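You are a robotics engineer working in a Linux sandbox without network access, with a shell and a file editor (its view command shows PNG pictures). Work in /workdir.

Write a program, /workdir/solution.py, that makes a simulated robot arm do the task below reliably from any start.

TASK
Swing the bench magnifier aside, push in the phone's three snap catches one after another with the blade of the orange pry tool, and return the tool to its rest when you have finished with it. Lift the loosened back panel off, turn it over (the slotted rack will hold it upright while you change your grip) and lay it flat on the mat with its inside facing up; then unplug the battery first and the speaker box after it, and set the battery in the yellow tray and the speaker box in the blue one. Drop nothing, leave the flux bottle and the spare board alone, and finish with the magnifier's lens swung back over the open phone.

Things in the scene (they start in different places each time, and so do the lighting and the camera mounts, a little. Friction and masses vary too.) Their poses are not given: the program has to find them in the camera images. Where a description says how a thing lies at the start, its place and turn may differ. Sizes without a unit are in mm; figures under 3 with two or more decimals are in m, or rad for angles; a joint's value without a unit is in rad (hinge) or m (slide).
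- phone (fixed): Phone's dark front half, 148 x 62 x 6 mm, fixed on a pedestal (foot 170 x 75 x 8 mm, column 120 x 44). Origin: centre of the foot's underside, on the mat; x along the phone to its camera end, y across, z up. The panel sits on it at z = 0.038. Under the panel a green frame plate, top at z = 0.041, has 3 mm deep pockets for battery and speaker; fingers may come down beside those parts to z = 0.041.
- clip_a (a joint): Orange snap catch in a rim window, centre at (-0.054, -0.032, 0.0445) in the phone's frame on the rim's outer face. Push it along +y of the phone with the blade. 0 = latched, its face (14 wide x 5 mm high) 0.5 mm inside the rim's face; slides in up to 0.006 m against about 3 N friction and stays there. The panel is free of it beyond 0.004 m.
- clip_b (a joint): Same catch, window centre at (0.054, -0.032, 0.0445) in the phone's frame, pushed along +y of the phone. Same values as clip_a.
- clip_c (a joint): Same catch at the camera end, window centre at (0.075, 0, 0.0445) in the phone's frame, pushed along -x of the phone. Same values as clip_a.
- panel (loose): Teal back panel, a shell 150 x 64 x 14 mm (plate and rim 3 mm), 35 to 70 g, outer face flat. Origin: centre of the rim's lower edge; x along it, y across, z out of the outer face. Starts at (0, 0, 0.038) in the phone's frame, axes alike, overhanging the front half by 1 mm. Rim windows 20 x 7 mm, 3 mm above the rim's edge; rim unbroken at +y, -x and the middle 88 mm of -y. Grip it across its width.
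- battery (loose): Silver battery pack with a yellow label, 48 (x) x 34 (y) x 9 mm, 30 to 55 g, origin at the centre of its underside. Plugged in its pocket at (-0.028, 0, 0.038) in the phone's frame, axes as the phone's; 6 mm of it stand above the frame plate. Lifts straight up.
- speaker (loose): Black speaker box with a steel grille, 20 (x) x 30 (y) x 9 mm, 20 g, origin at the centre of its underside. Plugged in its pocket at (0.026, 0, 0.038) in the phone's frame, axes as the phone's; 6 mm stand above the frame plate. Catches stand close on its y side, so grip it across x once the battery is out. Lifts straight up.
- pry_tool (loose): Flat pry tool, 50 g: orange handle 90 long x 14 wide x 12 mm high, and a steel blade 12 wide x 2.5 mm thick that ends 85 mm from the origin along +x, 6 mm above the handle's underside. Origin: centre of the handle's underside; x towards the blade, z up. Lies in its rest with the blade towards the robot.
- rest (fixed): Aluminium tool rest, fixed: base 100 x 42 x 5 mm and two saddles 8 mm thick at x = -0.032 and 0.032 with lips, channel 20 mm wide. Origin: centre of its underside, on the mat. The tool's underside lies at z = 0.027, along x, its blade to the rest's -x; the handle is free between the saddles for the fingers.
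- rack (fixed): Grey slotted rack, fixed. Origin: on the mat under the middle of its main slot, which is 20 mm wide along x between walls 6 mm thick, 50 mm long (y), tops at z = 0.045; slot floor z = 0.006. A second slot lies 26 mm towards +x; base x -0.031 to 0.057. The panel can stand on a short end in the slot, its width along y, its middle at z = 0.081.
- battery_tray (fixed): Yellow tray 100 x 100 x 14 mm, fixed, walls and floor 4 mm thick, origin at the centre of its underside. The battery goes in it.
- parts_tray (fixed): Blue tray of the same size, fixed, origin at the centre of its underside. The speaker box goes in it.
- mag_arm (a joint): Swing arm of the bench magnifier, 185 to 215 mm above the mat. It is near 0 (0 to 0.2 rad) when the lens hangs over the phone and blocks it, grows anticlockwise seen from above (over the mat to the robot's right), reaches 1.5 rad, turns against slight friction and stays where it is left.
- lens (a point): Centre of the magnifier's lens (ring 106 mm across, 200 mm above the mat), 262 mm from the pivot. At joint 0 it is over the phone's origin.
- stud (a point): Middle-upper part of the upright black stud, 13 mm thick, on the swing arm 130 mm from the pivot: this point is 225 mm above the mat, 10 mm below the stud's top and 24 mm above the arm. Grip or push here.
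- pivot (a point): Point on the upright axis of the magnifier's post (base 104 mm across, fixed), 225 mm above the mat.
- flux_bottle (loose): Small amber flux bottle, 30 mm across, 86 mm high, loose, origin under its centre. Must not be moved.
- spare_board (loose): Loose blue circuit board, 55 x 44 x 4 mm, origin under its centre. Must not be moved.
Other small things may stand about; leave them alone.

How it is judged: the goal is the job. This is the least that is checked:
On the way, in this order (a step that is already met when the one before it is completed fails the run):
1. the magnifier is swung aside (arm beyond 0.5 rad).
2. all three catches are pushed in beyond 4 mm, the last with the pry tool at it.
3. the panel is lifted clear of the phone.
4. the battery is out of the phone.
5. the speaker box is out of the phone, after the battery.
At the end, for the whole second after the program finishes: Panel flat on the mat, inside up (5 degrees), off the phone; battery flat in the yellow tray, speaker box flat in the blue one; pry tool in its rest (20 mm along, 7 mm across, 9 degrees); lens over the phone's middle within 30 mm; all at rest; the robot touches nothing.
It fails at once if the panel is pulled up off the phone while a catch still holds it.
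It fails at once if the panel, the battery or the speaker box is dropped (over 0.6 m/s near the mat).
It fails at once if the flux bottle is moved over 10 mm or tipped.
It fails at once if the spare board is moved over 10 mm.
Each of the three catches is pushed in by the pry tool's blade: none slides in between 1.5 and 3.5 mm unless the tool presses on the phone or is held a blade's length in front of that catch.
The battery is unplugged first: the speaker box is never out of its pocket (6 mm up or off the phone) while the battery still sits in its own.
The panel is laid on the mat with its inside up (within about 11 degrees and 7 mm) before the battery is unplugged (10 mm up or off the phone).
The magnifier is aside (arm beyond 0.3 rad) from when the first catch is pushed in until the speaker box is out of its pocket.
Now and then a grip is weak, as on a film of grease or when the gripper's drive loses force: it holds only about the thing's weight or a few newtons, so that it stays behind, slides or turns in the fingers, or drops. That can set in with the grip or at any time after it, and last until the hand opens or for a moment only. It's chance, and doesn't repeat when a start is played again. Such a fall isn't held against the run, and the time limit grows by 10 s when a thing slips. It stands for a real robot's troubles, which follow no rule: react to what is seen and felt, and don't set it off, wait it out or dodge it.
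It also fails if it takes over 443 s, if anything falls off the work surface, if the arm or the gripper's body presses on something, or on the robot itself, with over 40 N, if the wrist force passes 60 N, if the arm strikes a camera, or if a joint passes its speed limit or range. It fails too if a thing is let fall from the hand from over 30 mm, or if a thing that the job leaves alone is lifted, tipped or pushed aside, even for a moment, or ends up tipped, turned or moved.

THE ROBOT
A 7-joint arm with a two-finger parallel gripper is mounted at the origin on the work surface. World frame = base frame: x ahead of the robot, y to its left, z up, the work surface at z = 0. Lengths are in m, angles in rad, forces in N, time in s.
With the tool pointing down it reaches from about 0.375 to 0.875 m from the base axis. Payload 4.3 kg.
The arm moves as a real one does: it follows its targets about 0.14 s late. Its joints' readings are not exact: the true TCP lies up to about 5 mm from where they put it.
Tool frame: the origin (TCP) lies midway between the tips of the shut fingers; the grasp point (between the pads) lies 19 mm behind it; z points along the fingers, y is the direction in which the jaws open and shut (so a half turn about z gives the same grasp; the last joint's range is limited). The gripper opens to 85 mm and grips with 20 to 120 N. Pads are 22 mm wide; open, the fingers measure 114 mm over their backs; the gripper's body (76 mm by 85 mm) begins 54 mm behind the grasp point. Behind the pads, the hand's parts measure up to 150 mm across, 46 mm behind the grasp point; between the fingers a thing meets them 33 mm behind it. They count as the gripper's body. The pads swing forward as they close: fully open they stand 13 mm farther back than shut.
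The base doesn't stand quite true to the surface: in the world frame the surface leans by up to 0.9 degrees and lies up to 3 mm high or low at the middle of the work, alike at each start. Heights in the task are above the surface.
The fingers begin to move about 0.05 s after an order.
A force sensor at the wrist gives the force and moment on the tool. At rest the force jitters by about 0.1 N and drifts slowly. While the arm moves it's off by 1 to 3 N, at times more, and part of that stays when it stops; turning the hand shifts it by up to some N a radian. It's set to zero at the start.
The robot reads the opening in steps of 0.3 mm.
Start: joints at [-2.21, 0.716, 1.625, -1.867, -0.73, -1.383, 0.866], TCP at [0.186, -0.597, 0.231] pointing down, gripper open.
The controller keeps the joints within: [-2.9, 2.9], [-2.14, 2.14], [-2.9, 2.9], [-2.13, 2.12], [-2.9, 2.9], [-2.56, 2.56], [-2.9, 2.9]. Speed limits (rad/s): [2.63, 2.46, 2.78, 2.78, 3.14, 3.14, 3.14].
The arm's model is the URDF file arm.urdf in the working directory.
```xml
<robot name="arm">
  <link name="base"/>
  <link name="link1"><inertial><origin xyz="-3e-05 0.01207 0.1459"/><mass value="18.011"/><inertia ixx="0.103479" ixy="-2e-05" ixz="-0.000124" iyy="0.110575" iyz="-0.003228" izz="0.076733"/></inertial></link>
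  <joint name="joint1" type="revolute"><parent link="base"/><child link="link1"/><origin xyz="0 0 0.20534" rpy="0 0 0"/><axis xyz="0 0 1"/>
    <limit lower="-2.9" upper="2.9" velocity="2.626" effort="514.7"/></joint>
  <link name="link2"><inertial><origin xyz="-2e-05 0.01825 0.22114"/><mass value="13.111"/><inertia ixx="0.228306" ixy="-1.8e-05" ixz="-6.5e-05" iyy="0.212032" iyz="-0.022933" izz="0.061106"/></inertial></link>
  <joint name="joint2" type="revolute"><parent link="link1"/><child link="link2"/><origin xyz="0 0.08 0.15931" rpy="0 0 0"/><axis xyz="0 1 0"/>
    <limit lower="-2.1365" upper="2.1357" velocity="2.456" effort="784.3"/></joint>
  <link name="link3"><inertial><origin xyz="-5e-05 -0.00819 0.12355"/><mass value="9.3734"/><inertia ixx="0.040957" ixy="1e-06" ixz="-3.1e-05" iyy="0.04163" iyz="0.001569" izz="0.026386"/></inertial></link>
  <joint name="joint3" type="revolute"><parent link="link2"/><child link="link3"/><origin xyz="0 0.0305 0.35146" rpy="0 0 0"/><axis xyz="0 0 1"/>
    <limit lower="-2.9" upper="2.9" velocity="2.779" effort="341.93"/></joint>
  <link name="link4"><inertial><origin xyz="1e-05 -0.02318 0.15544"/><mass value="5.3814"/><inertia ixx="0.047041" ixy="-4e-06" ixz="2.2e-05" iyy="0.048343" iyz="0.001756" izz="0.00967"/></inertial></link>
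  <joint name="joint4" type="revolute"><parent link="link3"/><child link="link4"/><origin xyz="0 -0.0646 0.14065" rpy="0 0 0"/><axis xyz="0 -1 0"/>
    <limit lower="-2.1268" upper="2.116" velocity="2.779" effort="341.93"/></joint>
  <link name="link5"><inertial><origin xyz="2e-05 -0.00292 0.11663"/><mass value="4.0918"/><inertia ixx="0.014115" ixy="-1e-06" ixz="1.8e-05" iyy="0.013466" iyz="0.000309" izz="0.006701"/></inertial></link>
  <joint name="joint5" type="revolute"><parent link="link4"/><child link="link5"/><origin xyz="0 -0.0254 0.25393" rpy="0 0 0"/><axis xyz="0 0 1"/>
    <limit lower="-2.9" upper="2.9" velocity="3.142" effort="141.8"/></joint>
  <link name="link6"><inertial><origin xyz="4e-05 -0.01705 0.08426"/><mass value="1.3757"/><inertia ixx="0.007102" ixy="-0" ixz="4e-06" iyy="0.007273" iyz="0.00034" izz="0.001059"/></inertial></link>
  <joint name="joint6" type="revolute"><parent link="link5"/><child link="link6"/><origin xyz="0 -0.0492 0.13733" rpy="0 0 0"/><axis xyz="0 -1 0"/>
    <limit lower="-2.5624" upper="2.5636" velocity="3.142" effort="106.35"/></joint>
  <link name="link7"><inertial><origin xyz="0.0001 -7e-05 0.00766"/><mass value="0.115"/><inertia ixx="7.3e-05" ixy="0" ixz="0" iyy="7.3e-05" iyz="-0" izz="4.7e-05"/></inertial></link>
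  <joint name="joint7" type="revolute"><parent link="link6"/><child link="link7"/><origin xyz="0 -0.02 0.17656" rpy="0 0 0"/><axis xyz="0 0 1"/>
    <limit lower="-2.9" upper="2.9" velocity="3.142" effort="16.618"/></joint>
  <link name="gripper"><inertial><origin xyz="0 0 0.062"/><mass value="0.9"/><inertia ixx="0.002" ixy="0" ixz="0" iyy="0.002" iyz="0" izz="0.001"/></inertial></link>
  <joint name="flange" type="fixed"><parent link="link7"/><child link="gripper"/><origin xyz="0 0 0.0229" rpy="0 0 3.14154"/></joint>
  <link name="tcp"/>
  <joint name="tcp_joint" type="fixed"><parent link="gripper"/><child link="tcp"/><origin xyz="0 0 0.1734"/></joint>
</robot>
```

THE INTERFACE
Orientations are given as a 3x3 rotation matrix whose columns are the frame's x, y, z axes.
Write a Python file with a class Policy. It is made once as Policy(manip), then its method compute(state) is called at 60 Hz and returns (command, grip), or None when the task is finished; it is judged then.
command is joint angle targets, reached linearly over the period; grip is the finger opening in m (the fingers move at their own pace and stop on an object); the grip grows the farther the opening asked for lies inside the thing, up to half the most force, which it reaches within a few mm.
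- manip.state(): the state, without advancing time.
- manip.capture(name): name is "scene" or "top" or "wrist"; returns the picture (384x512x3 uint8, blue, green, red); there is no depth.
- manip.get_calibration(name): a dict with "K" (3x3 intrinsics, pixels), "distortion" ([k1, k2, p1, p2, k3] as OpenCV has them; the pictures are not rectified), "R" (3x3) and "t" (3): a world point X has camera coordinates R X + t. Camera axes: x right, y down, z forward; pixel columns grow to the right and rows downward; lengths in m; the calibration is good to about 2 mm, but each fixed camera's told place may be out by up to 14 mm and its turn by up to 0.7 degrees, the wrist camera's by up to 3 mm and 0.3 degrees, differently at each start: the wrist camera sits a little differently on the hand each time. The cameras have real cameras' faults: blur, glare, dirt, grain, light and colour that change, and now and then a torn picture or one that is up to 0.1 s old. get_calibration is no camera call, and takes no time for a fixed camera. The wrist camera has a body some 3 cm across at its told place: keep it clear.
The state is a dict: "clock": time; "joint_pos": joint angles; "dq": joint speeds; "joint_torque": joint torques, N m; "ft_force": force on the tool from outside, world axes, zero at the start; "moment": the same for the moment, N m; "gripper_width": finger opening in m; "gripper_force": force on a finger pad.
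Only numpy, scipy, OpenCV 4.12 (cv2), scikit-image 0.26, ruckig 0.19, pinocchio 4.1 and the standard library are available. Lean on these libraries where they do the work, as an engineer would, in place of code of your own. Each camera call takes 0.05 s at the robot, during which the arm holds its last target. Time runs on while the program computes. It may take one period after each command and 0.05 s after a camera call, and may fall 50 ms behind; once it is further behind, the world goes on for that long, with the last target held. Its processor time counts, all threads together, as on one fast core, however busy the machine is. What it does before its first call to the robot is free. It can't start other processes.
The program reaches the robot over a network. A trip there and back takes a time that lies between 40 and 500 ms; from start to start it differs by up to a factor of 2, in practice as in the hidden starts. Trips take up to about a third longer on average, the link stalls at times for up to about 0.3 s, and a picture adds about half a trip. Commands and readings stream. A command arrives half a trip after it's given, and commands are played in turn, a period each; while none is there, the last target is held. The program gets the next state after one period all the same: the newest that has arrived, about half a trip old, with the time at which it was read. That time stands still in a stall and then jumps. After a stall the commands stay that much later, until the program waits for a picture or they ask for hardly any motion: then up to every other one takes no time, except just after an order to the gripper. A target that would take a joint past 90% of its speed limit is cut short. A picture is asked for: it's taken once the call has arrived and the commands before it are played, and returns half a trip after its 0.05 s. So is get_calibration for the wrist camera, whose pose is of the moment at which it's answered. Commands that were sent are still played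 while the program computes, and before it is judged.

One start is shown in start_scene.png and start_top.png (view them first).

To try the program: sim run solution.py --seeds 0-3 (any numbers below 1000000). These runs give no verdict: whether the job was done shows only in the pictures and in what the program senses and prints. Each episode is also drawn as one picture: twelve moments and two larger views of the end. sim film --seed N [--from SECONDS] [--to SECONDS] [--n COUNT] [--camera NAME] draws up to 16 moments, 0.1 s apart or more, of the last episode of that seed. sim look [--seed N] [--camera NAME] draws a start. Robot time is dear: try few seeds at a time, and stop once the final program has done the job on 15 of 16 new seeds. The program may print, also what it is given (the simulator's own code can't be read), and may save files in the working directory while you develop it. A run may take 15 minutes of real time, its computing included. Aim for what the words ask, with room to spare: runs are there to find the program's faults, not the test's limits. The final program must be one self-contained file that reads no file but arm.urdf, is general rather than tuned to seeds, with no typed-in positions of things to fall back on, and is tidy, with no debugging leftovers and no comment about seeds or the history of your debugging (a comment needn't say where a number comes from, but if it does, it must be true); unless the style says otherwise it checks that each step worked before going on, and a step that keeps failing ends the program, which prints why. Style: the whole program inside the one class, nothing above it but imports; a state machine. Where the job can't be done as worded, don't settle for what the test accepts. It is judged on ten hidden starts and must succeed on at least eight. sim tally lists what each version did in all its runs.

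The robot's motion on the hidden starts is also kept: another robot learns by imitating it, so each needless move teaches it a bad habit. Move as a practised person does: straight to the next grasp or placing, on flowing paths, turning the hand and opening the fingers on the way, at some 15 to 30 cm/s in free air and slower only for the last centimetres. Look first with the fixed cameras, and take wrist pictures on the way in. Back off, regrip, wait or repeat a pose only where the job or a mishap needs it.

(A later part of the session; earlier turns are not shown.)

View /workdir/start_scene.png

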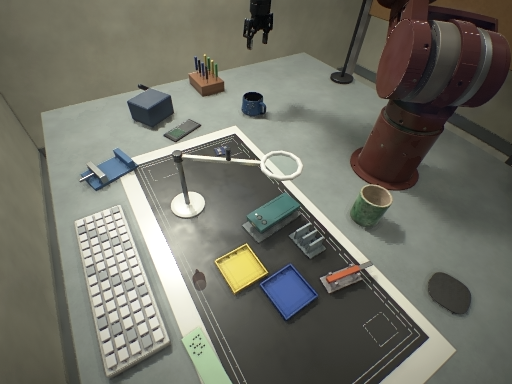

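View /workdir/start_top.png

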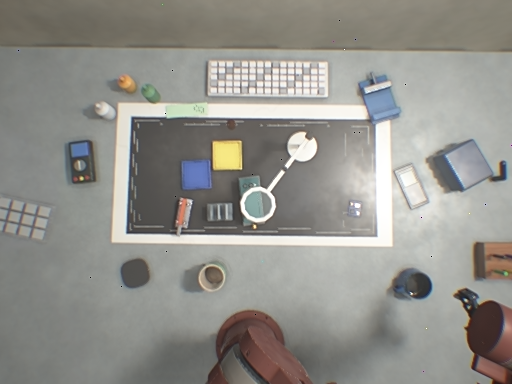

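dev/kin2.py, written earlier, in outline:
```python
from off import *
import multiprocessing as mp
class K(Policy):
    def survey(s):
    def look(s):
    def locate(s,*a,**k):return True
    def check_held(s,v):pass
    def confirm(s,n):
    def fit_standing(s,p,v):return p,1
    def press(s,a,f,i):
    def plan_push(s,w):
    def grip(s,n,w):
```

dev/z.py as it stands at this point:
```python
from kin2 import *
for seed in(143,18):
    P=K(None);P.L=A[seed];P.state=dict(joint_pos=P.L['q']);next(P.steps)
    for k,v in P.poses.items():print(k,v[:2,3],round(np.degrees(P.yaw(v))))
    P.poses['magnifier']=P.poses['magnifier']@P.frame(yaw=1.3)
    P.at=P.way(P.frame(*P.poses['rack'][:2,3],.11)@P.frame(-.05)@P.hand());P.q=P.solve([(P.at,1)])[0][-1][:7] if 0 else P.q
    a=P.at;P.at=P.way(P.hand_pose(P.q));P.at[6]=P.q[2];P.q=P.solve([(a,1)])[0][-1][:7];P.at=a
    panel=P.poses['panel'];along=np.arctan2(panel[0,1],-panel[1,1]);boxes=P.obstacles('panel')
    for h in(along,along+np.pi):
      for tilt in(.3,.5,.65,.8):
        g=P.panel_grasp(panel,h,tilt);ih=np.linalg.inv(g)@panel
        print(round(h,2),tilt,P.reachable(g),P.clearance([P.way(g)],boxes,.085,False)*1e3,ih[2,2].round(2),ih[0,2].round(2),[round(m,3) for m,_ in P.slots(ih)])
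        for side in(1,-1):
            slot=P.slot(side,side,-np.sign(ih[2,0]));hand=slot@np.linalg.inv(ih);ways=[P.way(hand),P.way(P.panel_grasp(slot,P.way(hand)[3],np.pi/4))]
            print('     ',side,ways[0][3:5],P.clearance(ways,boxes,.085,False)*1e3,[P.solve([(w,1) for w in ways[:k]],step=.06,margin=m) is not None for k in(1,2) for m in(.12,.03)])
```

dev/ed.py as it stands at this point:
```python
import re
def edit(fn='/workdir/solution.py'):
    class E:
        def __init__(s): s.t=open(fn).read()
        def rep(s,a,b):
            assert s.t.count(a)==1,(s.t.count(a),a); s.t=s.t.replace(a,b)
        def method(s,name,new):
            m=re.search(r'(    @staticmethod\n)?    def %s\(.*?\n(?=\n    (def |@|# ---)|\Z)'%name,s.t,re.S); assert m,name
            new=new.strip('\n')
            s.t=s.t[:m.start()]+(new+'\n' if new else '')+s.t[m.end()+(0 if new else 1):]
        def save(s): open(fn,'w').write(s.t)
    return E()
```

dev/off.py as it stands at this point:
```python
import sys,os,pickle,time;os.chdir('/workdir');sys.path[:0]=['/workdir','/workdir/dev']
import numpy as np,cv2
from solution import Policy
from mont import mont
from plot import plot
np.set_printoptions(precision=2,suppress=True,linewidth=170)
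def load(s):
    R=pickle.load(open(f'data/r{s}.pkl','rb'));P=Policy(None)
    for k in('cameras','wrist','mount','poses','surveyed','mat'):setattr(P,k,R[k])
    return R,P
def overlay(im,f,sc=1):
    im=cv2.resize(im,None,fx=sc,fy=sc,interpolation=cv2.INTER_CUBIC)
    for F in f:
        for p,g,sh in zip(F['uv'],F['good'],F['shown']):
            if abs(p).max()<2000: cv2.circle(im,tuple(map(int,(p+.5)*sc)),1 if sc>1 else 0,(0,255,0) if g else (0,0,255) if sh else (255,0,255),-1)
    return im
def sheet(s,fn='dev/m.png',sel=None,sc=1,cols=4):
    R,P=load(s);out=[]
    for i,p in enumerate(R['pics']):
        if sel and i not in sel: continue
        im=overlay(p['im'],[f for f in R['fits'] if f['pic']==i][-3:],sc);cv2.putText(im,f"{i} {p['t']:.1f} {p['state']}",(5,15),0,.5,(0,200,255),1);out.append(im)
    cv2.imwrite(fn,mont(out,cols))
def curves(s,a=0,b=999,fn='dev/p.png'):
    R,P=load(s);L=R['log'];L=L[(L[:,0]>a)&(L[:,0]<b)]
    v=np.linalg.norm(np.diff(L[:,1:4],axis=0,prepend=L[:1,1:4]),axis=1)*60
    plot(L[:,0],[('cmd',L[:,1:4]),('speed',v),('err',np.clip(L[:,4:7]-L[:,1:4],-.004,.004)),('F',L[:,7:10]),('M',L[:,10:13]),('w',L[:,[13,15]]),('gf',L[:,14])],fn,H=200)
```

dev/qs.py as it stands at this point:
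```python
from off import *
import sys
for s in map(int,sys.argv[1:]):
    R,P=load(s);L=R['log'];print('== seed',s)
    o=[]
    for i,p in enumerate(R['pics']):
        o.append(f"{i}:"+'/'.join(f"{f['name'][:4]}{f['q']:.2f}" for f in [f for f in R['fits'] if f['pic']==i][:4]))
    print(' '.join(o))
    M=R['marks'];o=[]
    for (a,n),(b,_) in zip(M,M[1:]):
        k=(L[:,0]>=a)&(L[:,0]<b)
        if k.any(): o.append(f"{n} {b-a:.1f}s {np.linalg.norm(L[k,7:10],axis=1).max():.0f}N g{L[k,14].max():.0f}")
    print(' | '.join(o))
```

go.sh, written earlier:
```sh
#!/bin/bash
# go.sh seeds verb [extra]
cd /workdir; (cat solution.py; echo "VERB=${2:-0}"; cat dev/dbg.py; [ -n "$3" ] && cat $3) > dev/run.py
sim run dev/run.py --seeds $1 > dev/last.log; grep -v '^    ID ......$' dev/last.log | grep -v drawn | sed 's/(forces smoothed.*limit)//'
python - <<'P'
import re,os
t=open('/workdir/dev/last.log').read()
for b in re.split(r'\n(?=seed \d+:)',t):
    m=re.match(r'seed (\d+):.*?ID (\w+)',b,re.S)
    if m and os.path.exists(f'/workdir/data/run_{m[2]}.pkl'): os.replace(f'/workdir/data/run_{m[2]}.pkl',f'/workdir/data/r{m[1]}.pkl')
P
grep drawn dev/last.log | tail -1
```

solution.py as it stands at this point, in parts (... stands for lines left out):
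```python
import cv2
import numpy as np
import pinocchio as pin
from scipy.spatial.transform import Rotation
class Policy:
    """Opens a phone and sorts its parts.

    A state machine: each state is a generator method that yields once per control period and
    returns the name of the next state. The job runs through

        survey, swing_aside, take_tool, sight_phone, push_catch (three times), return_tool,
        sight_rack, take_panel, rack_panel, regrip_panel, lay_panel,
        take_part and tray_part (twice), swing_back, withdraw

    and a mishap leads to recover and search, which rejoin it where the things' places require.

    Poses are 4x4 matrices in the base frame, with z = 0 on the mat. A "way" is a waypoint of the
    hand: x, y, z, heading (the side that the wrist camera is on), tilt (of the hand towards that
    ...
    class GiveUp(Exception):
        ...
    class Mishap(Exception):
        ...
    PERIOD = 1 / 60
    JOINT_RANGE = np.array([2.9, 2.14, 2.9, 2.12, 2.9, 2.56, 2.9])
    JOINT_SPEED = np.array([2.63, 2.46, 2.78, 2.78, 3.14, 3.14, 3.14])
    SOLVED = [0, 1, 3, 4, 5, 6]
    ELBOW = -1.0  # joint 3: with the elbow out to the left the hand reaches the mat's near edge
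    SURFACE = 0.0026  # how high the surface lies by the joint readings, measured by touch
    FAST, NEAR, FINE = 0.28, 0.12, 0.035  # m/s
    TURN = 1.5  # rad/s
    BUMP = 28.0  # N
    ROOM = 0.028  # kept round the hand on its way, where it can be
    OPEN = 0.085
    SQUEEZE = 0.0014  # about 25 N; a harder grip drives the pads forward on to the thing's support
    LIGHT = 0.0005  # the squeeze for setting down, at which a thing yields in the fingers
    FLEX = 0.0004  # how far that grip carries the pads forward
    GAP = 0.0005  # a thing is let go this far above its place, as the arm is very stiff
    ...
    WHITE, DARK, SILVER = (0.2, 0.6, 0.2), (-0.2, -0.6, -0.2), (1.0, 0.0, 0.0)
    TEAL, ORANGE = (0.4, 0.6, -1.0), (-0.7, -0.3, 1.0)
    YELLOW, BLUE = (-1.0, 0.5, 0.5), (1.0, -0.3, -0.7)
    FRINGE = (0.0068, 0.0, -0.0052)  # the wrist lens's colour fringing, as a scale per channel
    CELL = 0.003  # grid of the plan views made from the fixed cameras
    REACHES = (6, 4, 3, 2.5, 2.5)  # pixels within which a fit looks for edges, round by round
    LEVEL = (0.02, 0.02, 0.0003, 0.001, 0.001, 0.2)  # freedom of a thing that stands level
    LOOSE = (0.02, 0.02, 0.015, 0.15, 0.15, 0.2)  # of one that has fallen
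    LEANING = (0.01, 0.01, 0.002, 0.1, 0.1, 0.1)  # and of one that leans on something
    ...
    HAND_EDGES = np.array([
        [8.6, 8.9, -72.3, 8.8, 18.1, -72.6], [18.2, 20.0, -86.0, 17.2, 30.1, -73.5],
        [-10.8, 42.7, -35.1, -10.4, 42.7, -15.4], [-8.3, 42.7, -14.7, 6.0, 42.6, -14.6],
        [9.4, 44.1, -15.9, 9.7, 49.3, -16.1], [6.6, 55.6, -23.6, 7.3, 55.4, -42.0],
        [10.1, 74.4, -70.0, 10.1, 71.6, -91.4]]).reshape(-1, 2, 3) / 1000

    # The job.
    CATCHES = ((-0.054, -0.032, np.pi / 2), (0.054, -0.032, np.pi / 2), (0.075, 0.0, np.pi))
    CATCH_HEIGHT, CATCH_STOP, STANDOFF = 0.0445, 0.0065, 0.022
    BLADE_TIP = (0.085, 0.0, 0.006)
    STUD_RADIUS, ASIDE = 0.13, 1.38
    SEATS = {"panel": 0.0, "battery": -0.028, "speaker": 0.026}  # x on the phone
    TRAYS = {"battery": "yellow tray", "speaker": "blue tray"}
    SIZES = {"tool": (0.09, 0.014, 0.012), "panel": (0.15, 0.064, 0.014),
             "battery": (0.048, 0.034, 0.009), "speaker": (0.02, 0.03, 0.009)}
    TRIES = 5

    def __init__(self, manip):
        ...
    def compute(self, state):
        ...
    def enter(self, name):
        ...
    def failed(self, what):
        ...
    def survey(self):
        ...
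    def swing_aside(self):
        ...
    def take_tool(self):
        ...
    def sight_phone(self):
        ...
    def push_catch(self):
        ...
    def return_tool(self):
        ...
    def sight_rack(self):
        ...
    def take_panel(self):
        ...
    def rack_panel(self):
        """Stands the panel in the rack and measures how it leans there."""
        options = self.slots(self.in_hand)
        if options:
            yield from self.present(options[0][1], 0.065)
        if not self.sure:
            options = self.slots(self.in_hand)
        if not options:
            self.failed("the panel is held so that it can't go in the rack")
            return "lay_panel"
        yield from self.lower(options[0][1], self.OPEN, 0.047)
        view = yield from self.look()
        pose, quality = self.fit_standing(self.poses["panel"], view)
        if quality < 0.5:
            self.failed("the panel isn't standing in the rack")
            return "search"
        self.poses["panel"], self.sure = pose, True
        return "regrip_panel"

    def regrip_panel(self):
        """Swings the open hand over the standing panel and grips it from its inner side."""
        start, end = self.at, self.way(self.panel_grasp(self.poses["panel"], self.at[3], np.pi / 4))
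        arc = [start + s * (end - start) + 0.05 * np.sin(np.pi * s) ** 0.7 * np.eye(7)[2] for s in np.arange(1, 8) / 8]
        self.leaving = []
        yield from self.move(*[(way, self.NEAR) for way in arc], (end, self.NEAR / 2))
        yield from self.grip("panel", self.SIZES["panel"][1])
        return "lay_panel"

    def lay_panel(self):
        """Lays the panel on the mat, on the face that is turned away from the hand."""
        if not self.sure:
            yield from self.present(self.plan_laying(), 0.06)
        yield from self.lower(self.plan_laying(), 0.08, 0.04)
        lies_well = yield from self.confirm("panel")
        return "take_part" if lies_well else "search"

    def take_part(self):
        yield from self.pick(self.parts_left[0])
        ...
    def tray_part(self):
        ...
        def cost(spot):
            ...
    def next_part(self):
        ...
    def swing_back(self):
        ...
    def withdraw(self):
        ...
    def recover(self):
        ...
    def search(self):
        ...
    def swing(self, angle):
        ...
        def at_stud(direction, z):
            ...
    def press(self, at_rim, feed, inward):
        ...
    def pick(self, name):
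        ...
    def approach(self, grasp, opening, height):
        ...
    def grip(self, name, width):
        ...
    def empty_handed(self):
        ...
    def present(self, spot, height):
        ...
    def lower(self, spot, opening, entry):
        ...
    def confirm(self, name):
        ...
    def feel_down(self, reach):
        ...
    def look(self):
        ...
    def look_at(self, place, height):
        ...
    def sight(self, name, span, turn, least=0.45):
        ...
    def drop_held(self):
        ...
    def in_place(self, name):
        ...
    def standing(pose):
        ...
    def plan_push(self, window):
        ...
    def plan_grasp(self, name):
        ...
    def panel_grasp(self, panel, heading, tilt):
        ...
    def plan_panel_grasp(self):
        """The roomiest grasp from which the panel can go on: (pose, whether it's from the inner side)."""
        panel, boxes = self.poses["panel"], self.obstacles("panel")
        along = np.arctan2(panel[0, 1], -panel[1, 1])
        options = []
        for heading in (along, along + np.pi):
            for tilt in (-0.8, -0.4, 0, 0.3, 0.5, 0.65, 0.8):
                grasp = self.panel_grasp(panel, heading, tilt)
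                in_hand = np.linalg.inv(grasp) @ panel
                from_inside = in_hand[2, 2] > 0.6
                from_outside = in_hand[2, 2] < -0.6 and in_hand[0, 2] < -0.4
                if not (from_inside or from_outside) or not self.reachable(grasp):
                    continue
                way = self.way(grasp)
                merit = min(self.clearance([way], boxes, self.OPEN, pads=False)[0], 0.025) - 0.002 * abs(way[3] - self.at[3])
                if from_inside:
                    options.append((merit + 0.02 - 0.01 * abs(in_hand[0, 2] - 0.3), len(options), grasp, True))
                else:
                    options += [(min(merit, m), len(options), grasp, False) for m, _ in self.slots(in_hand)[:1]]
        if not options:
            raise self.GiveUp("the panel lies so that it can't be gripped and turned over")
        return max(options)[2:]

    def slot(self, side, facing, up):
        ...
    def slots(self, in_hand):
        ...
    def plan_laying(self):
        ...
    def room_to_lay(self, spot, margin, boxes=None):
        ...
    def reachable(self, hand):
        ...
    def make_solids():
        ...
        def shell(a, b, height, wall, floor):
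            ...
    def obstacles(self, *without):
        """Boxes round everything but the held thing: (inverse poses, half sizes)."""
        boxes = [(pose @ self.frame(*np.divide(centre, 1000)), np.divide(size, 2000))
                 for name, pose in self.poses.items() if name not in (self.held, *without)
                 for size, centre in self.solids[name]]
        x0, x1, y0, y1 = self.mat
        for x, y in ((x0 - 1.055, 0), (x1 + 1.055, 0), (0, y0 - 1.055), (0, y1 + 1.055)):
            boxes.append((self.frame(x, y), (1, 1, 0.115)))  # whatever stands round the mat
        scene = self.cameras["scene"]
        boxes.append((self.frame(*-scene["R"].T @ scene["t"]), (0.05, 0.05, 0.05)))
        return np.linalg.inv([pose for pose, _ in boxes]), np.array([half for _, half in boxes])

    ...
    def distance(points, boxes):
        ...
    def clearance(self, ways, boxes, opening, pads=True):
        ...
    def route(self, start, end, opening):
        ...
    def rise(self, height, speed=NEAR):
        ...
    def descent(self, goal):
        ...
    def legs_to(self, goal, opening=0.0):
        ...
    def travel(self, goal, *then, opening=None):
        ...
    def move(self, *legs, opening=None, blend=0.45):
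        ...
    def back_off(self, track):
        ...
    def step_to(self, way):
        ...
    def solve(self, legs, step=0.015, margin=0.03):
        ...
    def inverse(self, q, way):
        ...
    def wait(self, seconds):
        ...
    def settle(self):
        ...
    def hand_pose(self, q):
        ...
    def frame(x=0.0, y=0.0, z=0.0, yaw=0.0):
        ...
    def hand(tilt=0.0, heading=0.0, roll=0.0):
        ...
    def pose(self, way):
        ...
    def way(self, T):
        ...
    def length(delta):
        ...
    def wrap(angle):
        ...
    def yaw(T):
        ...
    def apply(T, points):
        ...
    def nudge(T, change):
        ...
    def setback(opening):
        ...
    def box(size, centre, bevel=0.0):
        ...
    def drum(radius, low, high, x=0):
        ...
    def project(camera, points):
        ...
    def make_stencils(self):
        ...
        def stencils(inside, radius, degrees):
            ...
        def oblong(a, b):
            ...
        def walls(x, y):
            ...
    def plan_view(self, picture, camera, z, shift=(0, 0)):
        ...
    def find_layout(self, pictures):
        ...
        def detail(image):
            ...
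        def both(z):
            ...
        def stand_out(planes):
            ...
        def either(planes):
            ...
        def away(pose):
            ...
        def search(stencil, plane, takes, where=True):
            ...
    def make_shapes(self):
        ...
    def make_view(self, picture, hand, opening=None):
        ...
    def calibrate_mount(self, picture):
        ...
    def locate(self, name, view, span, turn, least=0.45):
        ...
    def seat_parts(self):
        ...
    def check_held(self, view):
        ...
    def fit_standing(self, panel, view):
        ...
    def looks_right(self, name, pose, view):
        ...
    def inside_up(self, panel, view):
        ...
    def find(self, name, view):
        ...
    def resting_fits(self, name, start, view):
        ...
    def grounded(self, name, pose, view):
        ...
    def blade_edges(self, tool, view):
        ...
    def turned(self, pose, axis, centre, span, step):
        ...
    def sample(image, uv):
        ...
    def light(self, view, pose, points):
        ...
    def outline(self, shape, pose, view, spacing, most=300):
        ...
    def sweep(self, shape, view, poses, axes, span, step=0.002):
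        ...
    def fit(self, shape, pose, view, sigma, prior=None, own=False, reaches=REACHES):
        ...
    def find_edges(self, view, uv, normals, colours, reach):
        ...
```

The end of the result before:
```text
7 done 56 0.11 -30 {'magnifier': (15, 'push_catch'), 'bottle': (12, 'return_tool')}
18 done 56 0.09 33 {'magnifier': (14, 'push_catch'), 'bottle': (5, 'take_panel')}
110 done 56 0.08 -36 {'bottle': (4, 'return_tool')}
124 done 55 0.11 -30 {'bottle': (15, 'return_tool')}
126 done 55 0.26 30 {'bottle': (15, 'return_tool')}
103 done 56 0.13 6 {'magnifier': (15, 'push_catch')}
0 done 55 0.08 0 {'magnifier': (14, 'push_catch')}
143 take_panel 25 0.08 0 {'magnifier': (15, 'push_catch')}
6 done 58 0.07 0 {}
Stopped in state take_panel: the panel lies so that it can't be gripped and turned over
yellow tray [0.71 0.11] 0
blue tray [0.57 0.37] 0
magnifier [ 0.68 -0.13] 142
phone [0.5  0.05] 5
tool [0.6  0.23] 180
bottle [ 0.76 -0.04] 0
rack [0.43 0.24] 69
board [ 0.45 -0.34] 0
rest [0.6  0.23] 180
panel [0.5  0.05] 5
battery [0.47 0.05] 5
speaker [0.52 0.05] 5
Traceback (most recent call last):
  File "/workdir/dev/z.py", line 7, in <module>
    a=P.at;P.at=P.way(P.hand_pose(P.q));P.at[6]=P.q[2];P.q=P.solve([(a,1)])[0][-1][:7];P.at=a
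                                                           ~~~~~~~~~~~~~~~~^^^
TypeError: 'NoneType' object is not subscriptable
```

```bash
cd /workdir/dev; cat > z.py <<'E'
from kin2 import *
class Q(K):
  def plan_panel_grasp(P):
    for k,v in P.poses.items():print(k,v[:2,3],round(np.degrees(P.yaw(v))),end='; ')
    print(P.mat,P.at,P.q)
    panel=P.poses['panel'];along=np.arctan2(panel[0,1],-panel[1,1]);boxes=P.obstacles('panel')
    for h in(along,along+np.pi):
      for tilt in(.5,.65,.8):
        g=P.panel_grasp(panel,h,tilt);ih=np.linalg.inv(g)@panel
        print(round(h,2),tilt,P.reachable(g),P.clearance([P.way(g)],boxes,.085,False)*1e3,ih[2,2].round(2),ih[0,2].round(2),[round(m,3) for m,_ in P.slots(ih)])
        for side in(1,-1):
            slot=P.slot(side,side,-np.sign(ih[2,0]));hand=slot@np.linalg.inv(ih);ways=[P.way(hand),P.way(P.panel_grasp(slot,P.way(hand)[3],np.pi/4))]
            print('     ',side,ways[0][3:5],P.clearance(ways,boxes,.085,False)*1e3,[None if (r:=P.solve([(w,1) for w in ways[:k]],step=.06,margin=.03)) is None else r[0][-1][:7] for k in(1,2)])
    raise P.GiveUp()
import kin2;kin2.K=Q
run(143);run(18)
E
python z.py
```

```text
yellow tray [0.71 0.11] 0; blue tray [0.57 0.37] 0; magnifier [ 0.68 -0.13] -146; phone [0.5  0.05] 5; tool [0.6  0.23] 180; bottle [ 0.76 -0.04] 0; rack [0.43 0.24] 69; board [ 0.45 -0.34] 0; rest [0.6  0.23] 180; panel [0.5  0.05] 5; battery [0.47 0.05] 5; speaker [0.52 0.05] 5; [ 0.37  0.8  -0.44  0.44] [ 0.38  0.2   0.11  0.    0.    0.   -1.  ] [ 1.16  0.97 -1.   -1.79  1.   -0.98 -0.27]
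-3.05 0.5 False [18.11] -0.88 -0.48 []
      1 [-1.94 -1.07] [26.8  31.61] [array([ 1.06,  1.68, -1.  , -0.72,  0.45, -1.91,  2.37]), array([ 0.63,  1.22, -1.  , -2.03,  1.93, -1.58,  0.52])]
      -1 [ 1.2  -1.07] [15.66 55.18] [None, None]
-3.05 0.65 False [6.28] -0.8 -0.61 []
      1 [-1.94 -0.92] [65.51 31.61] [array([ 1.09,  1.59, -1.  , -0.85,  0.5 , -1.77,  2.34]), array([ 0.63,  1.22, -1.  , -2.03,  1.93, -1.58,  0.52])]
      -1 [ 1.2  -0.92] [20.04 55.18] [None, None]
-3.05 0.8 False [-0.68] -0.7 -0.72 []
      1 [-1.94 -0.77] [64.32 31.61] [array([ 1.12,  1.51, -1.  , -0.98,  0.56, -1.64,  2.3 ]), array([ 0.63,  1.22, -1.  , -2.03,  1.93, -1.58,  0.52])]
      -1 [ 1.2  -0.77] [22.84 55.18] [None, None]
0.09 0.5 True [39.36] -0.88 -0.48 []
      1 [-1.94 -1.07] [26.8  31.61] [array([ 1.06,  1.68, -1.  , -0.72,  0.45, -1.91,  2.37]), array([ 0.63,  1.22, -1.  , -2.03,  1.93, -1.58,  0.52])]
      -1 [ 1.2  -1.07] [15.66 55.18] [None, None]
0.09 0.65 True [35.5] -0.8 -0.61 []
      1 [-1.94 -0.92] [65.51 31.61] [array([ 1.09,  1.59, -1.  , -0.85,  0.5 , -1.77,  2.34]), array([ 0.63,  1.22, -1.  , -2.03,  1.93, -1.58,  0.52])]
      -1 [ 1.2  -0.92] [20.04 55.18] [None, None]
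0.09 0.8 True [30.55] -0.7 -0.72 []
      1 [-1.94 -0.77] [64.32 31.61] [array([ 1.12,  1.51, -1.  , -0.98,  0.56, -1.64,  2.3 ]), array([ 0.63,  1.22, -1.  , -2.03,  1.93, -1.58,  0.52])]
      -1 [ 1.2  -0.77] [22.84 55.18] [None, None]
Stopped in state take_panel: 
yellow tray [0.6  0.37] -10; blue tray [0.71 0.13] -10; magnifier [ 0.68 -0.19] -162; phone [0.56 0.03] -15; tool [0.61 0.25] 180; bottle [ 0.72 -0.03] 0; rack [0.47 0.34] 111; board [ 0.42 -0.32] 0; rest [0.61 0.25] 180; panel [0.56 0.03] -15; battery [0.53 0.04] -15; speaker [0.58 0.02] -15; [ 0.38  0.79 -0.43  0.44] [ 0.42  0.3   0.11  0.    0.    0.   -1.  ] [ 1.21  1.06 -1.   -1.57  0.99 -1.08 -0.06]
2.88 0.5 True [39.01] -0.88 -0.48 [np.float64(-0.0)]
      1 [-1.2  -1.07] [ 4.68 63.98] [array([ 1.42,  1.66, -1.  , -0.97,  0.23, -1.44,  2.09]), array([ 0.68,  1.33, -1.  , -1.42,  1.63, -1.73,  0.55])]
      -1 [ 1.94 -1.07] [43.05 -1.68] [array([ 0.5 ,  1.49, -1.  , -1.33,  1.78, -2.02, -2.69]), array([ 1.41,  1.49, -1.  , -1.17,  0.39, -1.22, -1.23])]
2.88 0.65 False [34.88] -0.8 -0.61 [np.float64(0.017)]
      1 [-1.2  -0.92] [21.33 63.98] [array([ 1.42,  1.57, -1.  , -1.04,  0.31, -1.35,  2.02]), array([ 0.68,  1.33, -1.  , -1.42,  1.63, -1.73,  0.55])]
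      -1 [ 1.94 -0.92] [55.33 -1.68] [array([ 0.56,  1.4 , -1.  , -1.37,  1.69, -1.88, -2.66]), array([ 1.41,  1.49, -1.  , -1.17,  0.39, -1.22, -1.23])]
2.88 0.8 False [29.4] -0.7 -0.72 [np.float64(0.021)]
      1 [-1.2  -0.77] [39.05 63.98] [array([ 1.42,  1.49, -1.  , -1.12,  0.4 , -1.27,  1.93]), array([ 0.68,  1.33, -1.  , -1.42,  1.63, -1.73,  0.55])]
      -1 [ 1.94 -0.77] [66.82 -1.68] [array([ 0.64,  1.33, -1.  , -1.41,  1.6 , -1.73, -2.61]), array([ 1.41,  1.49, -1.  , -1.17,  0.39, -1.22, -1.23])]
6.02 0.5 True [27.19] -0.88 -0.48 [np.float64(-0.0)]
      1 [-1.2  -1.07] [ 4.68 63.98] [array([ 1.42,  1.66, -1.  , -0.97,  0.23, -1.44,  2.09]), array([ 0.68,  1.33, -1.  , -1.42,  1.63, -1.73,  0.55])]
      -1 [ 1.94 -1.07] [43.05 -1.68] [array([ 0.5 ,  1.49, -1.  , -1.33,  1.78, -2.02, -2.69]), array([ 1.41,  1.49, -1.  , -1.17,  0.39, -1.22, -1.23])]
6.02 0.65 True [5.41] -0.8 -0.61 [np.float64(0.017)]
      1 [-1.2  -0.92] [21.33 63.98] [array([ 1.42,  1.57, -1.  , -1.04,  0.31, -1.35,  2.02]), array([ 0.68,  1.33, -1.  , -1.42,  1.63, -1.73,  0.55])]
      -1 [ 1.94 -0.92] [55.33 -1.68] [array([ 0.56,  1.4 , -1.  , -1.37,  1.69, -1.88, -2.66]), array([ 1.41,  1.49, -1.  , -1.17,  0.39, -1.22, -1.23])]
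6.02 0.8 True [-7.94] -0.7 -0.72 [np.float64(0.021)]
      1 [-1.2  -0.77] [39.05 63.98] [array([ 1.42,  1.49, -1.  , -1.12,  0.4 , -1.27,  1.93]), array([ 0.68,  1.33, -1.  , -1.42,  1.63, -1.73,  0.55])]
      -1 [ 1.94 -0.77] [66.82 -1.68] [array([ 0.64,  1.33, -1.  , -1.41,  1.6 , -1.73, -2.61]), array([ 1.41,  1.49, -1.  , -1.17,  0.39, -1.22, -1.23])]
Stopped in state take_panel:
```

```bash
cd /workdir/dev && python - <<'E'
from ed import edit
e=edit()
e.method('slots','''
    def best_slot(self, in_hand):
        """The roomiest pose in the rack from which a panel held so can be regripped: (merit, pose or None)."""
        boxes, options = self.obstacles("panel"), []
        for side, facing in ((1, 1), (-1, -1), (-1, 1), (1, -1)):
            slot = self.slot(side, facing, -np.sign(in_hand[2, 0]))
            way = self.way(slot @ np.linalg.inv(in_hand))
            ways = [way, self.way(self.panel_grasp(slot, way[3], self.REGRIP_TILTS[1]))]
            room = self.clearance(ways, boxes, self.OPEN, pads=False).min()
            if -1.3 < way[4] < -0.2 and room > 0:
                options.append((min(room, 0.025) - 0.0015 * abs(way[3] - self.at[3]), slot, ways))
        for merit, slot, ways in sorted(options, key=lambda option: -option[0]):
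            if self.solve([(way, self.FAST) for way in ways], step=0.06, margin=0.08):
                return merit, slot
        return -np.inf, None
''')
e.rep('''                    options += [(min(merit, m), len(options), grasp, False) for m, _ in self.slots(in_hand)[:1]]
        if not options:''','''                    options.append((min(merit, self.best_slot(in_hand)[0]), len(options), grasp, False))
        if not options or max(options)[0] == -np.inf:''')
e.rep('(-0.8, -0.4, 0, 0.3, 0.5, 0.65, 0.8)','(-0.8, -0.4, 0, 0.3, 0.5, 0.58, 0.68, 0.8)')
e.rep('''        options = self.slots(self.in_hand)
        if options:
            yield from self.present(options[0][1], 0.065)
        if not self.sure:
            options = self.slots(self.in_hand)
        if not options:
''','''        _, slot = self.best_slot(self.in_hand)
        if slot is not None:
            yield from self.present(slot, 0.065)
        if not self.sure:
            _, slot = self.best_slot(self.in_hand)
        if slot is None:
''')
e.rep('self.lower(options[0][1], self.OPEN, 0.047)','self.lower(slot, self.OPEN, 0.047)')
e.method('regrip_panel','''
    def regrip_panel(self):
        """Swings the open hand over the standing panel and grips it from its inner side."""
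        for tilt in self.REGRIP_TILTS:
            start, end = self.at, self.way(self.panel_grasp(self.poses["panel"], self.at[3], tilt))
            legs = [(start + s * (end - start) + 0.05 * np.sin(np.pi * s) ** 0.7 * np.eye(7)[2], self.NEAR)
                    for s in np.arange(1, 8) / 8] + [(end, self.NEAR / 2)]
            if self.solve(legs, margin=0.05):
                break
        self.leaving = []
        yield from self.move(*legs)
        yield from self.grip("panel", self.SIZES["panel"][1])
        return "lay_panel"
''')
e.rep('''    STUD_RADIUS, ASIDE''','''    REGRIP_TILTS = (0.79, 0.7, 0.62)  # of the hand at the standing panel: the first that the arm can reach
    STUD_RADIUS, ASIDE''')
e.rep('''        scene = self.cameras["scene"]
''','''        scene = self.cameras["scene"]
''')
e.save()
E
export OMP_NUM_THREADS=1 OPENBLAS_NUM_THREADS=1; cat > kin3.py <<'E'
from kin2 import *
import kin2
rng=np.random.default_rng(1);keys=list(A);F=Policy.frame
rad={'phone':.093,'rack':.054,'tool':.056,'yellow tray':.06,'blue tray':.06,'bottle':.02,'magnifier':.055}
n=1000
while n<1120:
    L=dict(A[rng.choice(keys)]);p=dict(L['poses'])
    p['rack']=F(rng.uniform(.405,.62),rng.uniform(.03,.38),0,np.radians(rng.uniform(65,115)))
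    p['tool']=p['rest']=F(rng.uniform(.425,.62),rng.uniform(.03,.41),.027,np.radians(rng.uniform(163,197)))
    p['bottle']=F(rng.uniform(.55,.78),rng.uniform(-.06,.3))
    if all(np.linalg.norm((p[a]-p[b])[:2,3])>rad[a]+rad[b]+.005 for a in('rack','tool','bottle') for b in rad if a!=b):
        L['poses']=p;A[n]=L;n+=1
if __name__=='__main__':
  with mp.Pool(4) as p:
    for r in p.imap(run,list(map(int,sys.argv[1:])) or list(A)):
        if r[1]!='done' or any(v[0]<11 for v in r[5].values()) or r[3]>.3:print(*r,{k:(A[r[0]]['poses'][k][:2,3]) for k in('phone','rack','tool','bottle')},flush=True)
E
python kin3.py
```

```text
110 done 56 0.04 -36 {'bottle': (4, 'return_tool')} {'phone': array([0.51, 0.01]), 'rack': array([0.53, 0.14]), 'tool': array([0.49, 0.38]), 'bottle': array([0.66, 0.01])}
1031 take_panel 27 0.05 0 {} {'phone': array([ 0.53, -0.04]), 'rack': array([0.41, 0.21]), 'tool': array([0.45, 0.35]), 'bottle': array([0.59, 0.21])}
1054 take_panel 26 0.04 0 {} {'phone': array([ 0.52, -0.09]), 'rack': array([0.59, 0.36]), 'tool': array([0.54, 0.22]), 'bottle': array([ 0.7 , -0.02])}
1055 take_panel 25 0.06 0 {'magnifier': (13, 'push_catch')} {'phone': array([ 0.48, -0.11]), 'rack': array([0.41, 0.2 ]), 'tool': array([0.46, 0.05]), 'bottle': array([ 0.65, -0.  ])}
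1071 take_panel 25 0.04 0 {} {'phone': array([ 0.51, -0.07]), 'rack': array([0.41, 0.06]), 'tool': array([0.52, 0.11]), 'bottle': array([0.58, 0.17])}
1095 done 58 0.05 36 {'bottle': (5, 'take_panel')} {'phone': array([ 0.48, -0.07]), 'rack': array([0.42, 0.34]), 'tool': array([0.46, 0.2 ]), 'bottle': array([ 0.63, -0.06])}
1098 take_panel 26 0.04 0 {} {'phone': array([ 0.47, -0.13]), 'rack': array([0.41, 0.23]), 'tool': array([0.51, 0.15]), 'bottle': array([0.73, 0.15])}
1102 take_panel 27 0.04 0 {} {'phone': array([ 0.48, -0.07]), 'rack': array([0.41, 0.28]), 'tool': array([0.44, 0.4 ]), 'bottle': array([0.71, 0.05])}
Stopped in state take_panel: the panel lies so that it can't be gripped and turned over
Stopped in state take_panel: the panel lies so that it can't be gripped and turned over
Stopped in state take_panel: the panel lies so that it can't be gripped and turned over
Stopped in state take_panel: the panel lies so that it can't be gripped and turned over
Stopped in state take_panel: the panel lies so that it can't be gripped and turned over
Stopped in state take_panel: the panel lies so that it can't be gripped and turned over
```

```bash
cd /workdir/dev; cat > z.py <<'E'
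from kin3 import *
class Q(K):
  def plan_panel_grasp(P):
    for k in('rack',):v=P.poses[k];print(k,v[:2,3],round(np.degrees(P.yaw(v))),P.mat)
    panel=P.poses['panel'];along=np.arctan2(panel[0,1],-panel[1,1]);boxes=P.obstacles('panel')
    g=P.panel_grasp(panel,along,.68);ih=np.linalg.inv(g)@panel
    print([P.reachable(P.panel_grasp(panel,h,.68)) for h in (along,along+np.pi)])
    for side,f in((1,1),(-1,1),(-1,-1),(1,-1)):
            slot=P.slot(side,f,-np.sign(ih[2,0]));hand=slot@np.linalg.inv(ih);ways=[P.way(hand),P.way(P.panel_grasp(slot,P.way(hand)[3],.7))]
            print('     ',side,f,ways[0][3:5],P.clearance(ways,boxes,.085,False)*1e3,[None if (r:=P.solve([(w,1) for w in ways[:k]],step=.06,margin=.03)) is None else r[0][-1][:7] for k in(1,2)])
    raise P.GiveUp()
import kin2;kin2.K=Q
for s in(1031,1054,1055,1071,1098,1102):run(s)
E
python z.py | grep -v Stopped; python -c "
from off import *
A=pickle.load(open('dev/L72.pkl','rb'))
print(sorted((round(L['poses']['rack'][0,3]*1e3),round(L['poses']['rack'][1,3]*1e3),round(np.degrees(Policy.yaw(L['poses']['rack'])))) for L in A.values()))"
```

```text
rack [0.41 0.21] 66 [ 0.36  0.78 -0.45  0.43]
[False, True]
      1 1 [-1.99 -0.89] [50.79 13.21] [array([ 1.13,  1.55, -1.  , -1.04,  0.53, -1.67,  2.31]), None]
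      -1 1 [-1.99 -0.89] [40.31  4.38] [array([ 1.14,  1.54, -1.  , -1.12,  0.53, -1.62,  2.27]), None]
      -1 -1 [ 1.16 -0.89] [ 0.62 38.94] [None, None]
      1 -1 [ 1.16 -0.89] [10.88 49.2 ] [None, None]
rack [0.59 0.36] 67 [ 0.38  0.8  -0.44  0.45]
[False, True]
      1 1 [-1.97 -0.89] [12.66 67.56] [None, None]
      -1 1 [-1.97 -0.89] [29.16 70.58] [None, None]
      -1 -1 [ 1.17 -0.89] [66.24 -2.15] [array([ 0.71,  1.3 , -1.  , -1.7 ,  2.11, -1.5 , -2.28]), array([ 0.72,  1.67, -1.  , -0.05,  0.66, -2.06, -0.55])]
      1 -1 [ 1.17 -0.89] [59.27 -5.57] [array([ 0.74,  1.3 , -1.  , -1.66,  2.13, -1.46, -2.23]), None]
rack [0.41 0.2 ] 67 [ 0.37  0.79 -0.43  0.45]
[False, True]
      1 1 [-1.97 -0.89] [44.49 11.28] [array([ 1.13,  1.55, -1.  , -1.06,  0.52, -1.64,  2.28]), array([ 0.58,  1.16, -1.  , -2.08,  1.83, -1.5 ,  0.48])]
      -1 1 [-1.97 -0.89] [34.49  3.05] [array([ 1.14,  1.53, -1.  , -1.15,  0.51, -1.58,  2.25]), None]
      -1 -1 [ 1.17 -0.89] [-3.22 33.39] [None, None]
      1 -1 [ 1.17 -0.89] [ 6.42 43.14] [None, None]
rack [0.41 0.06] 83 [ 0.37  0.79 -0.45  0.43]
[False, True]
      1 1 [-1.69 -0.89] [22.92 14.51] [None, None]
      -1 1 [-1.69 -0.89] [19.87 11.79] [None, None]
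      -1 -1 [ 1.45 -0.89] [ 8.28 21.06] [None, None]
      1 -1 [ 1.45 -0.89] [11.3  23.94] [None, None]
rack [0.41 0.23] 72 [ 0.37  0.78 -0.43  0.45]
[False, True]
      1 1 [-1.88 -0.89] [44.33 18.18] [array([ 1.18,  1.55, -1.  , -1.03,  0.5 , -1.65,  2.27]), array([ 0.65,  1.16, -1.  , -2.04,  1.82, -1.49,  0.51])]
      -1 1 [-1.88 -0.89] [36.39 11.03] [array([ 1.19,  1.54, -1.  , -1.11,  0.5 , -1.59,  2.24]), array([ 0.58,  1.17, -1.  , -2.06,  1.78, -1.52,  0.44])]
      -1 -1 [ 1.26 -0.89] [ 6.21 35.74] [None, None]
      1 -1 [ 1.26 -0.89] [14.06 43.49] [None, None]
rack [0.41 0.28] 67 [ 0.37  0.79 -0.44  0.43]
[False, True]
      1 1 [-1.97 -0.89] [43.11  9.66] [array([ 1.12,  1.58, -1.  , -0.82,  0.56, -1.82,  2.41]), array([ 0.82,  1.14, -1.  , -2.08,  1.94, -1.4 ,  0.66])]
      -1 1 [-1.97 -0.89] [33.05  1.62] [array([ 1.15,  1.56, -1.  , -0.93,  0.55, -1.76,  2.37]), None]
      -1 -1 [ 1.17 -0.89] [-4.72 31.99] [None, None]
      1 -1 [ 1.17 -0.89] [ 4.86 33.69] [None, None]
[(409, 303, 93), (415, 339, 99), (418, 251, 105), (421, 275, 105), (422, 195, 99), (422, 234, 105), (422, 243, 105), (427, 138, 81), (428, 56, 81), (428, 125, 93), (430, 317, 93), (431, 140, 87), (431, 300, 81), (433, 41, 87), (434, 245, 69), (436, 140, 93), (436, 192, 93), (436, 236, 87), (437, 327, 105), (439, 105, 99), (439, 210, 87), (440, 227, 93), (442, 63, 81), (442, 84, 87), (443, 59, 75), (449, 233, 87), (455, 206, 99), (455, 363, 105), (457, 288, 105), (458, 36, 81), (460, 344, 99), (463, 198, 69), (470, 320, 99), (472, 338, 111), (473, 294, 99), (475, 351, 87), (478, 75, 75), (478, 293, 93), (482, 72, 81), (485, 314, 93), (487, 344, 99), (490, 242, 99), (490, 285, 105), (490, 321, 105), (491, 60, 81), (494, 275, 81), (494, 323, 81), (505, 66, 93), (508, 309, 87), (509, 72, 75), (514, 143, 93), (521, 353, 111), (524, 90, 75), (527, 137, 81), (529, 153, 87), (532, 363, 93), (539, 126, 87), (541, 41, 69), (541, 120, 69), (545, 309, 105), (551, 365, 93), (559, 159, 75), (569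, 374, 105), (571, 99, 99), (574, 71, 63), (578, 78, 93), (581, 356, 93), (589, 336, 87), (592, 315, 87), (596, 53, 75), (598, 90, 87), (614, 272, 87)]
```

```bash
cd /workdir/dev; export OMP_NUM_THREADS=1 OPENBLAS_NUM_THREADS=1; cat > z.py <<'E'
from kin3 import *
class Q(K):
  def plan_panel_grasp(P):
    panel=P.poses['panel'];along=np.arctan2(panel[0,1],-panel[1,1])
    ih=np.linalg.inv(P.panel_grasp(panel,along,.68))@panel;o=[]
    for P.ELBOW in(-2,-1.7,-1.4,-1.2,-1,-.7,-.4,0):o.append((P.ELBOW,round(P.best_slot(ih)[0]*1e3,0)))
    print([(a,float(b)) for a,b in o])
    raise P.GiveUp()
import kin2;kin2.K=Q
for s in(1031,1054,1055,1071,1098,1102,143,18,0,1,2):run(s)
E
python z.py | grep -v Stopped
```

```text
[(-2, -inf), (-1.7, -inf), (-1.4, -inf), (-1.2, -inf), (-1, -inf), (-0.7, -inf), (-0.4, -inf), (0, -inf)]
[(-2, -inf), (-1.7, -inf), (-1.4, -inf), (-1.2, -inf), (-1, -inf), (-0.7, -inf), (-0.4, -inf), (0, -inf)]
[(-2, -inf), (-1.7, -inf), (-1.4, -inf), (-1.2, -inf), (-1, -inf), (-0.7, -inf), (-0.4, -inf), (0, -inf)]
[(-2, -inf), (-1.7, -inf), (-1.4, -inf), (-1.2, -inf), (-1, -inf), (-0.7, -inf), (-0.4, -inf), (0, -inf)]
[(-2, -inf), (-1.7, -inf), (-1.4, 15.0), (-1.2, 15.0), (-1, -inf), (-0.7, -inf), (-0.4, -inf), (0, -inf)]
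[(-2, -inf), (-1.7, -inf), (-1.4, -inf), (-1.2, -inf), (-1, -inf), (-0.7, -inf), (-0.4, -inf), (0, -inf)]
[(-2, -inf), (-1.7, 22.0), (-1.4, 22.0), (-1.2, 22.0), (-1, 22.0), (-0.7, -inf), (-0.4, -inf), (0, -inf)]
[(-2, -inf), (-1.7, 23.0), (-1.4, 23.0), (-1.2, 23.0), (-1, 23.0), (-0.7, 23.0), (-0.4, 23.0), (0, 23.0)]
[(-2, -inf), (-1.7, 23.0), (-1.4, 23.0), (-1.2, 23.0), (-1, 23.0), (-0.7, 23.0), (-0.4, 23.0), (0, 23.0)]
[(-2, -inf), (-1.7, 20.0), (-1.4, 22.0), (-1.2, 20.0), (-1, 20.0), (-0.7, 22.0), (-0.4, 20.0), (0, 20.0)]
[(-2, 22.0), (-1.7, 23.0), (-1.4, 23.0), (-1.2, 23.0), (-1, 23.0), (-0.7, 23.0), (-0.4, 23.0), (0, 23.0)]
```

```bash
cd /workdir/dev && python - <<'E'
from ed import edit
e=edit()
e.method('best_slot','''
    def best_slot(self, in_hand):
        """The roomiest pose in the rack from which a panel held so can be regripped: (merit, pose or None)."""
        boxes, options = self.obstacles("panel"), []
        for side, facing in ((1, 1), (-1, -1), (-1, 1), (1, -1)):
            slot = self.slot(side, facing, -np.sign(in_hand[2, 0]))
            way = self.way(slot @ np.linalg.inv(in_hand))
            for tilt, margin, penalty in ((self.REGRIP_TILTS[1], 0.08, 0), (self.REGRIP_TILTS[2], 0.04, 0.015)):
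                ways = [way, self.way(self.panel_grasp(slot, way[3], tilt))]
                room = self.clearance(ways, boxes, self.OPEN, pads=False).min()
                if -1.3 < way[4] < -0.2 and room > 0:
                    options.append((min(room, 0.025) - 0.0015 * abs(way[3] - self.at[3]) - penalty, slot, ways, margin))
        for merit, slot, ways, margin in sorted(options, key=lambda option: -option[0]):
            if self.solve([(way, self.FAST) for way in ways], step=0.06, margin=margin):
                return merit, slot
        return -np.inf, None
''')
e.rep('REGRIP_TILTS = (0.79, 0.7, 0.62)','REGRIP_TILTS = (0.79, 0.7, 0.6)')
e.rep('from_inside = in_hand[2, 2] > 0.6','from_inside = in_hand[2, 2] > 0.55')
e.save()
E
export OMP_NUM_THREADS=1 OPENBLAS_NUM_THREADS=1; python kin3.py 1031 1054 1055 1071 1098 1102 143 18; ./go.sh 7,18,110,143 0; python qs.py 7 18 110 143
```

```text
1031 done 58 0.35 0 {} {'phone': array([ 0.53, -0.04]), 'rack': array([0.41, 0.21]), 'tool': array([0.45, 0.35]), 'bottle': array([0.59, 0.21])}
1071 take_panel 25 0.05 0 {} {'phone': array([ 0.51, -0.07]), 'rack': array([0.41, 0.06]), 'tool': array([0.52, 0.11]), 'bottle': array([0.58, 0.17])}
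Stopped in state take_panel: the panel lies so that it can't be gripped and turned over
seed 7: ran (76.95 s, 1.03 s of it while the program computed)
  peaks : {'wrist_N': 34.56, 'joint_speed': 0.6}
  printed:
    43.9 s: the panel isn't standing in the rack
    ID b769cd END done
seed 18: ran (78.65 s, 1.02 s of it while the program computed)
  peaks : {'wrist_N': 24.23, 'joint_speed': 0.6}
  printed:
    ID e07283 END done
seed 110: ran (91.49 s, 1.24 s of it while the program computed)
  peaks : {'wrist_N': 44.19, 'joint_speed': 0.6}
  printed:
    21.7 s: catch 1 didn't go in
    22.1 s: the hand bumped into something in state return_tool
    ID 80b9a2 END done
seed 143: ran (76.06 s, 1.0 s of it while the program computed)
  peaks : {'wrist_N': 18.28, 'joint_speed': 0.61}
  printed:
    12.8 s: the wrist camera doesn't find the tool
    44.3 s: the panel shifted in the fingers
    ID ea4149 END done
4 run
seed 143 drawn, picture: /workdir/pics/film_98_143.png
== seed 7
0:hand0.96/hand0.96 1:magn0.82/phon0.53 2:magn0.86 3:tool0.96 4:phon1.00/bott1.00/tool0.92 5:tool0.89 6:rack0.94 7:pane0.39/pane0.43/pane0.41/pane0.06 8:stan0.37 9:pane0.97/stan0.77/stan1.00 10:pane0.37 11:yell0.91 12:blue0.84 13:magn0.78 14:magn0.84
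swing_aside 8.9s 5N g2 | take_tool 5.0s 6N g14 | sight_phone 2.9s 13N g29 | push_catch 4.1s 7N g28 | push_catch 4.3s 21N g28 | push_catch 4.8s 15N g28 | return_tool 3.4s 9N g28 | sight_rack 2.1s 2N g0 | take_panel 2.6s 19N g12 | rack_panel 5.8s 35N g29 | search 2.8s 4N g0 | take_panel 4.7s 9N g11 | lay_panel 4.0s 15N g27 | take_part 3.2s 10N g12 | tray_part 3.3s 16N g24 | take_part 2.9s 7N g14 | tray_part 2.9s 11N g22 | swing_back 6.6s 4N g1 | withdraw 1.0s 2N g0
== seed 18
0:hand0.96/hand0.96 1:magn0.82/phon0.61 2:magn0.76 3:tool0.93 4:phon1.00/bott0.90/tool0.94 5:tool0.73 6:rack0.93 7:pane0.78/pane0.76/pane0.76/pane0.40 8:stan0.90 9:pane0.81 10:yell0.78 11:blue0.81 12:magn0.84 13:magn0.84
swing_aside 10.5s 8N g4 | take_tool 5.6s 5N g11 | sight_phone 3.2s 12N g29 | push_catch 4.4s 7N g28 | push_catch 4.5s 18N g28 | push_catch 5.6s 18N g28 | return_tool 3.7s 11N g28 | sight_rack 2.4s 3N g0 | take_panel 2.9s 11N g13 | rack_panel 5.9s 24N g29 | regrip_panel 2.8s 4N g9 | lay_panel 4.3s 25N g22 | take_part 3.0s 13N g12 | tray_part 3.7s 23N g23 | take_part 3.2s 5N g11 | tray_part 3.0s 11N g22 | swing_back 7.3s 5N g1 | withdraw 1.2s 2N g0
== seed 110
0:hand0.96/hand0.96 1:magn0.83/phon0.66 2:magn0.83 3:tool0.84 4:phon1.00/bott0.90/tool0.84/tool0.94 5:tool0.88/tool0.99/tool0.99/tool0.97 6:tool0.91 7:phon0.99/bott0.92/tool0.89/tool0.96 8:tool0.91 9:rack0.82 10:pane0.64/pane0.70/pane0.69/pane0.71 11:stan0.78 12:pane0.82 13:yell0.89 14:blue0.80 15:magn0.85 16:magn0.87
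swing_aside 9.7s 12N g6 | take_tool 6.0s 5N g14 | sight_phone 2.9s 13N g29 | push_catch 3.0s 8N g26 | return_tool 0.4s 33N g26 | recover 0.3s 30N g26 | return_tool 5.6s 46N g26 | take_tool 1.9s 3N g5 | sight_phone 3.0s 12N g29 | push_catch 4.0s 7N g29 | push_catch 5.0s 14N g29 | push_catch 5.6s 15N g29 | return_tool 4.1s 12N g29 | sight_rack 2.3s 3N g0 | take_panel 2.4s 12N g10 | rack_panel 5.9s 25N g30 | regrip_panel 2.7s 5N g10 | lay_panel 3.8s 15N g23 | take_part 3.0s 15N g12 | tray_part 3.5s 24N g24 | take_part 2.7s 6N g11 | tray_part 3.4s 12N g23 | swing_back 7.5s 4N g2 | withdraw 1.1s 2N g0
== seed 143
0:hand0.96/hand0.96 1:magn0.86/phon0.57 2:magn0.72 3:tool0.60 4:tool0.83 5:phon0.84/bott0.00/tool0.90 6:tool0.50 7:rack0.72 8:pane0.53/pane0.65/pane0.60/pane0.56 9:stan0.78 10:pane0.61 11:yell0.72 12:blue0.62 13:magn0.85 14:magn0.86
swing_aside 9.5s 4N g1 | take_tool 6.8s 6N g11 | sight_phone 2.7s 12N g29 | push_catch 4.2s 7N g28 | push_catch 4.5s 15N g28 | push_catch 5.1s 12N g28 | return_tool 3.2s 12N g28 | sight_rack 2.2s 3N g0 | take_panel 2.4s 8N g13 | rack_panel 5.8s 19N g29 | regrip_panel 2.7s 5N g10 | lay_panel 3.9s 6N g31 | take_part 3.5s 9N g11 | tray_part 3.2s 18N g23 | take_part 2.9s 7N g13 | tray_part 3.4s 11N g22 | swing_back 7.3s 5N g1 | withdraw 1.1s 1N g0
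```

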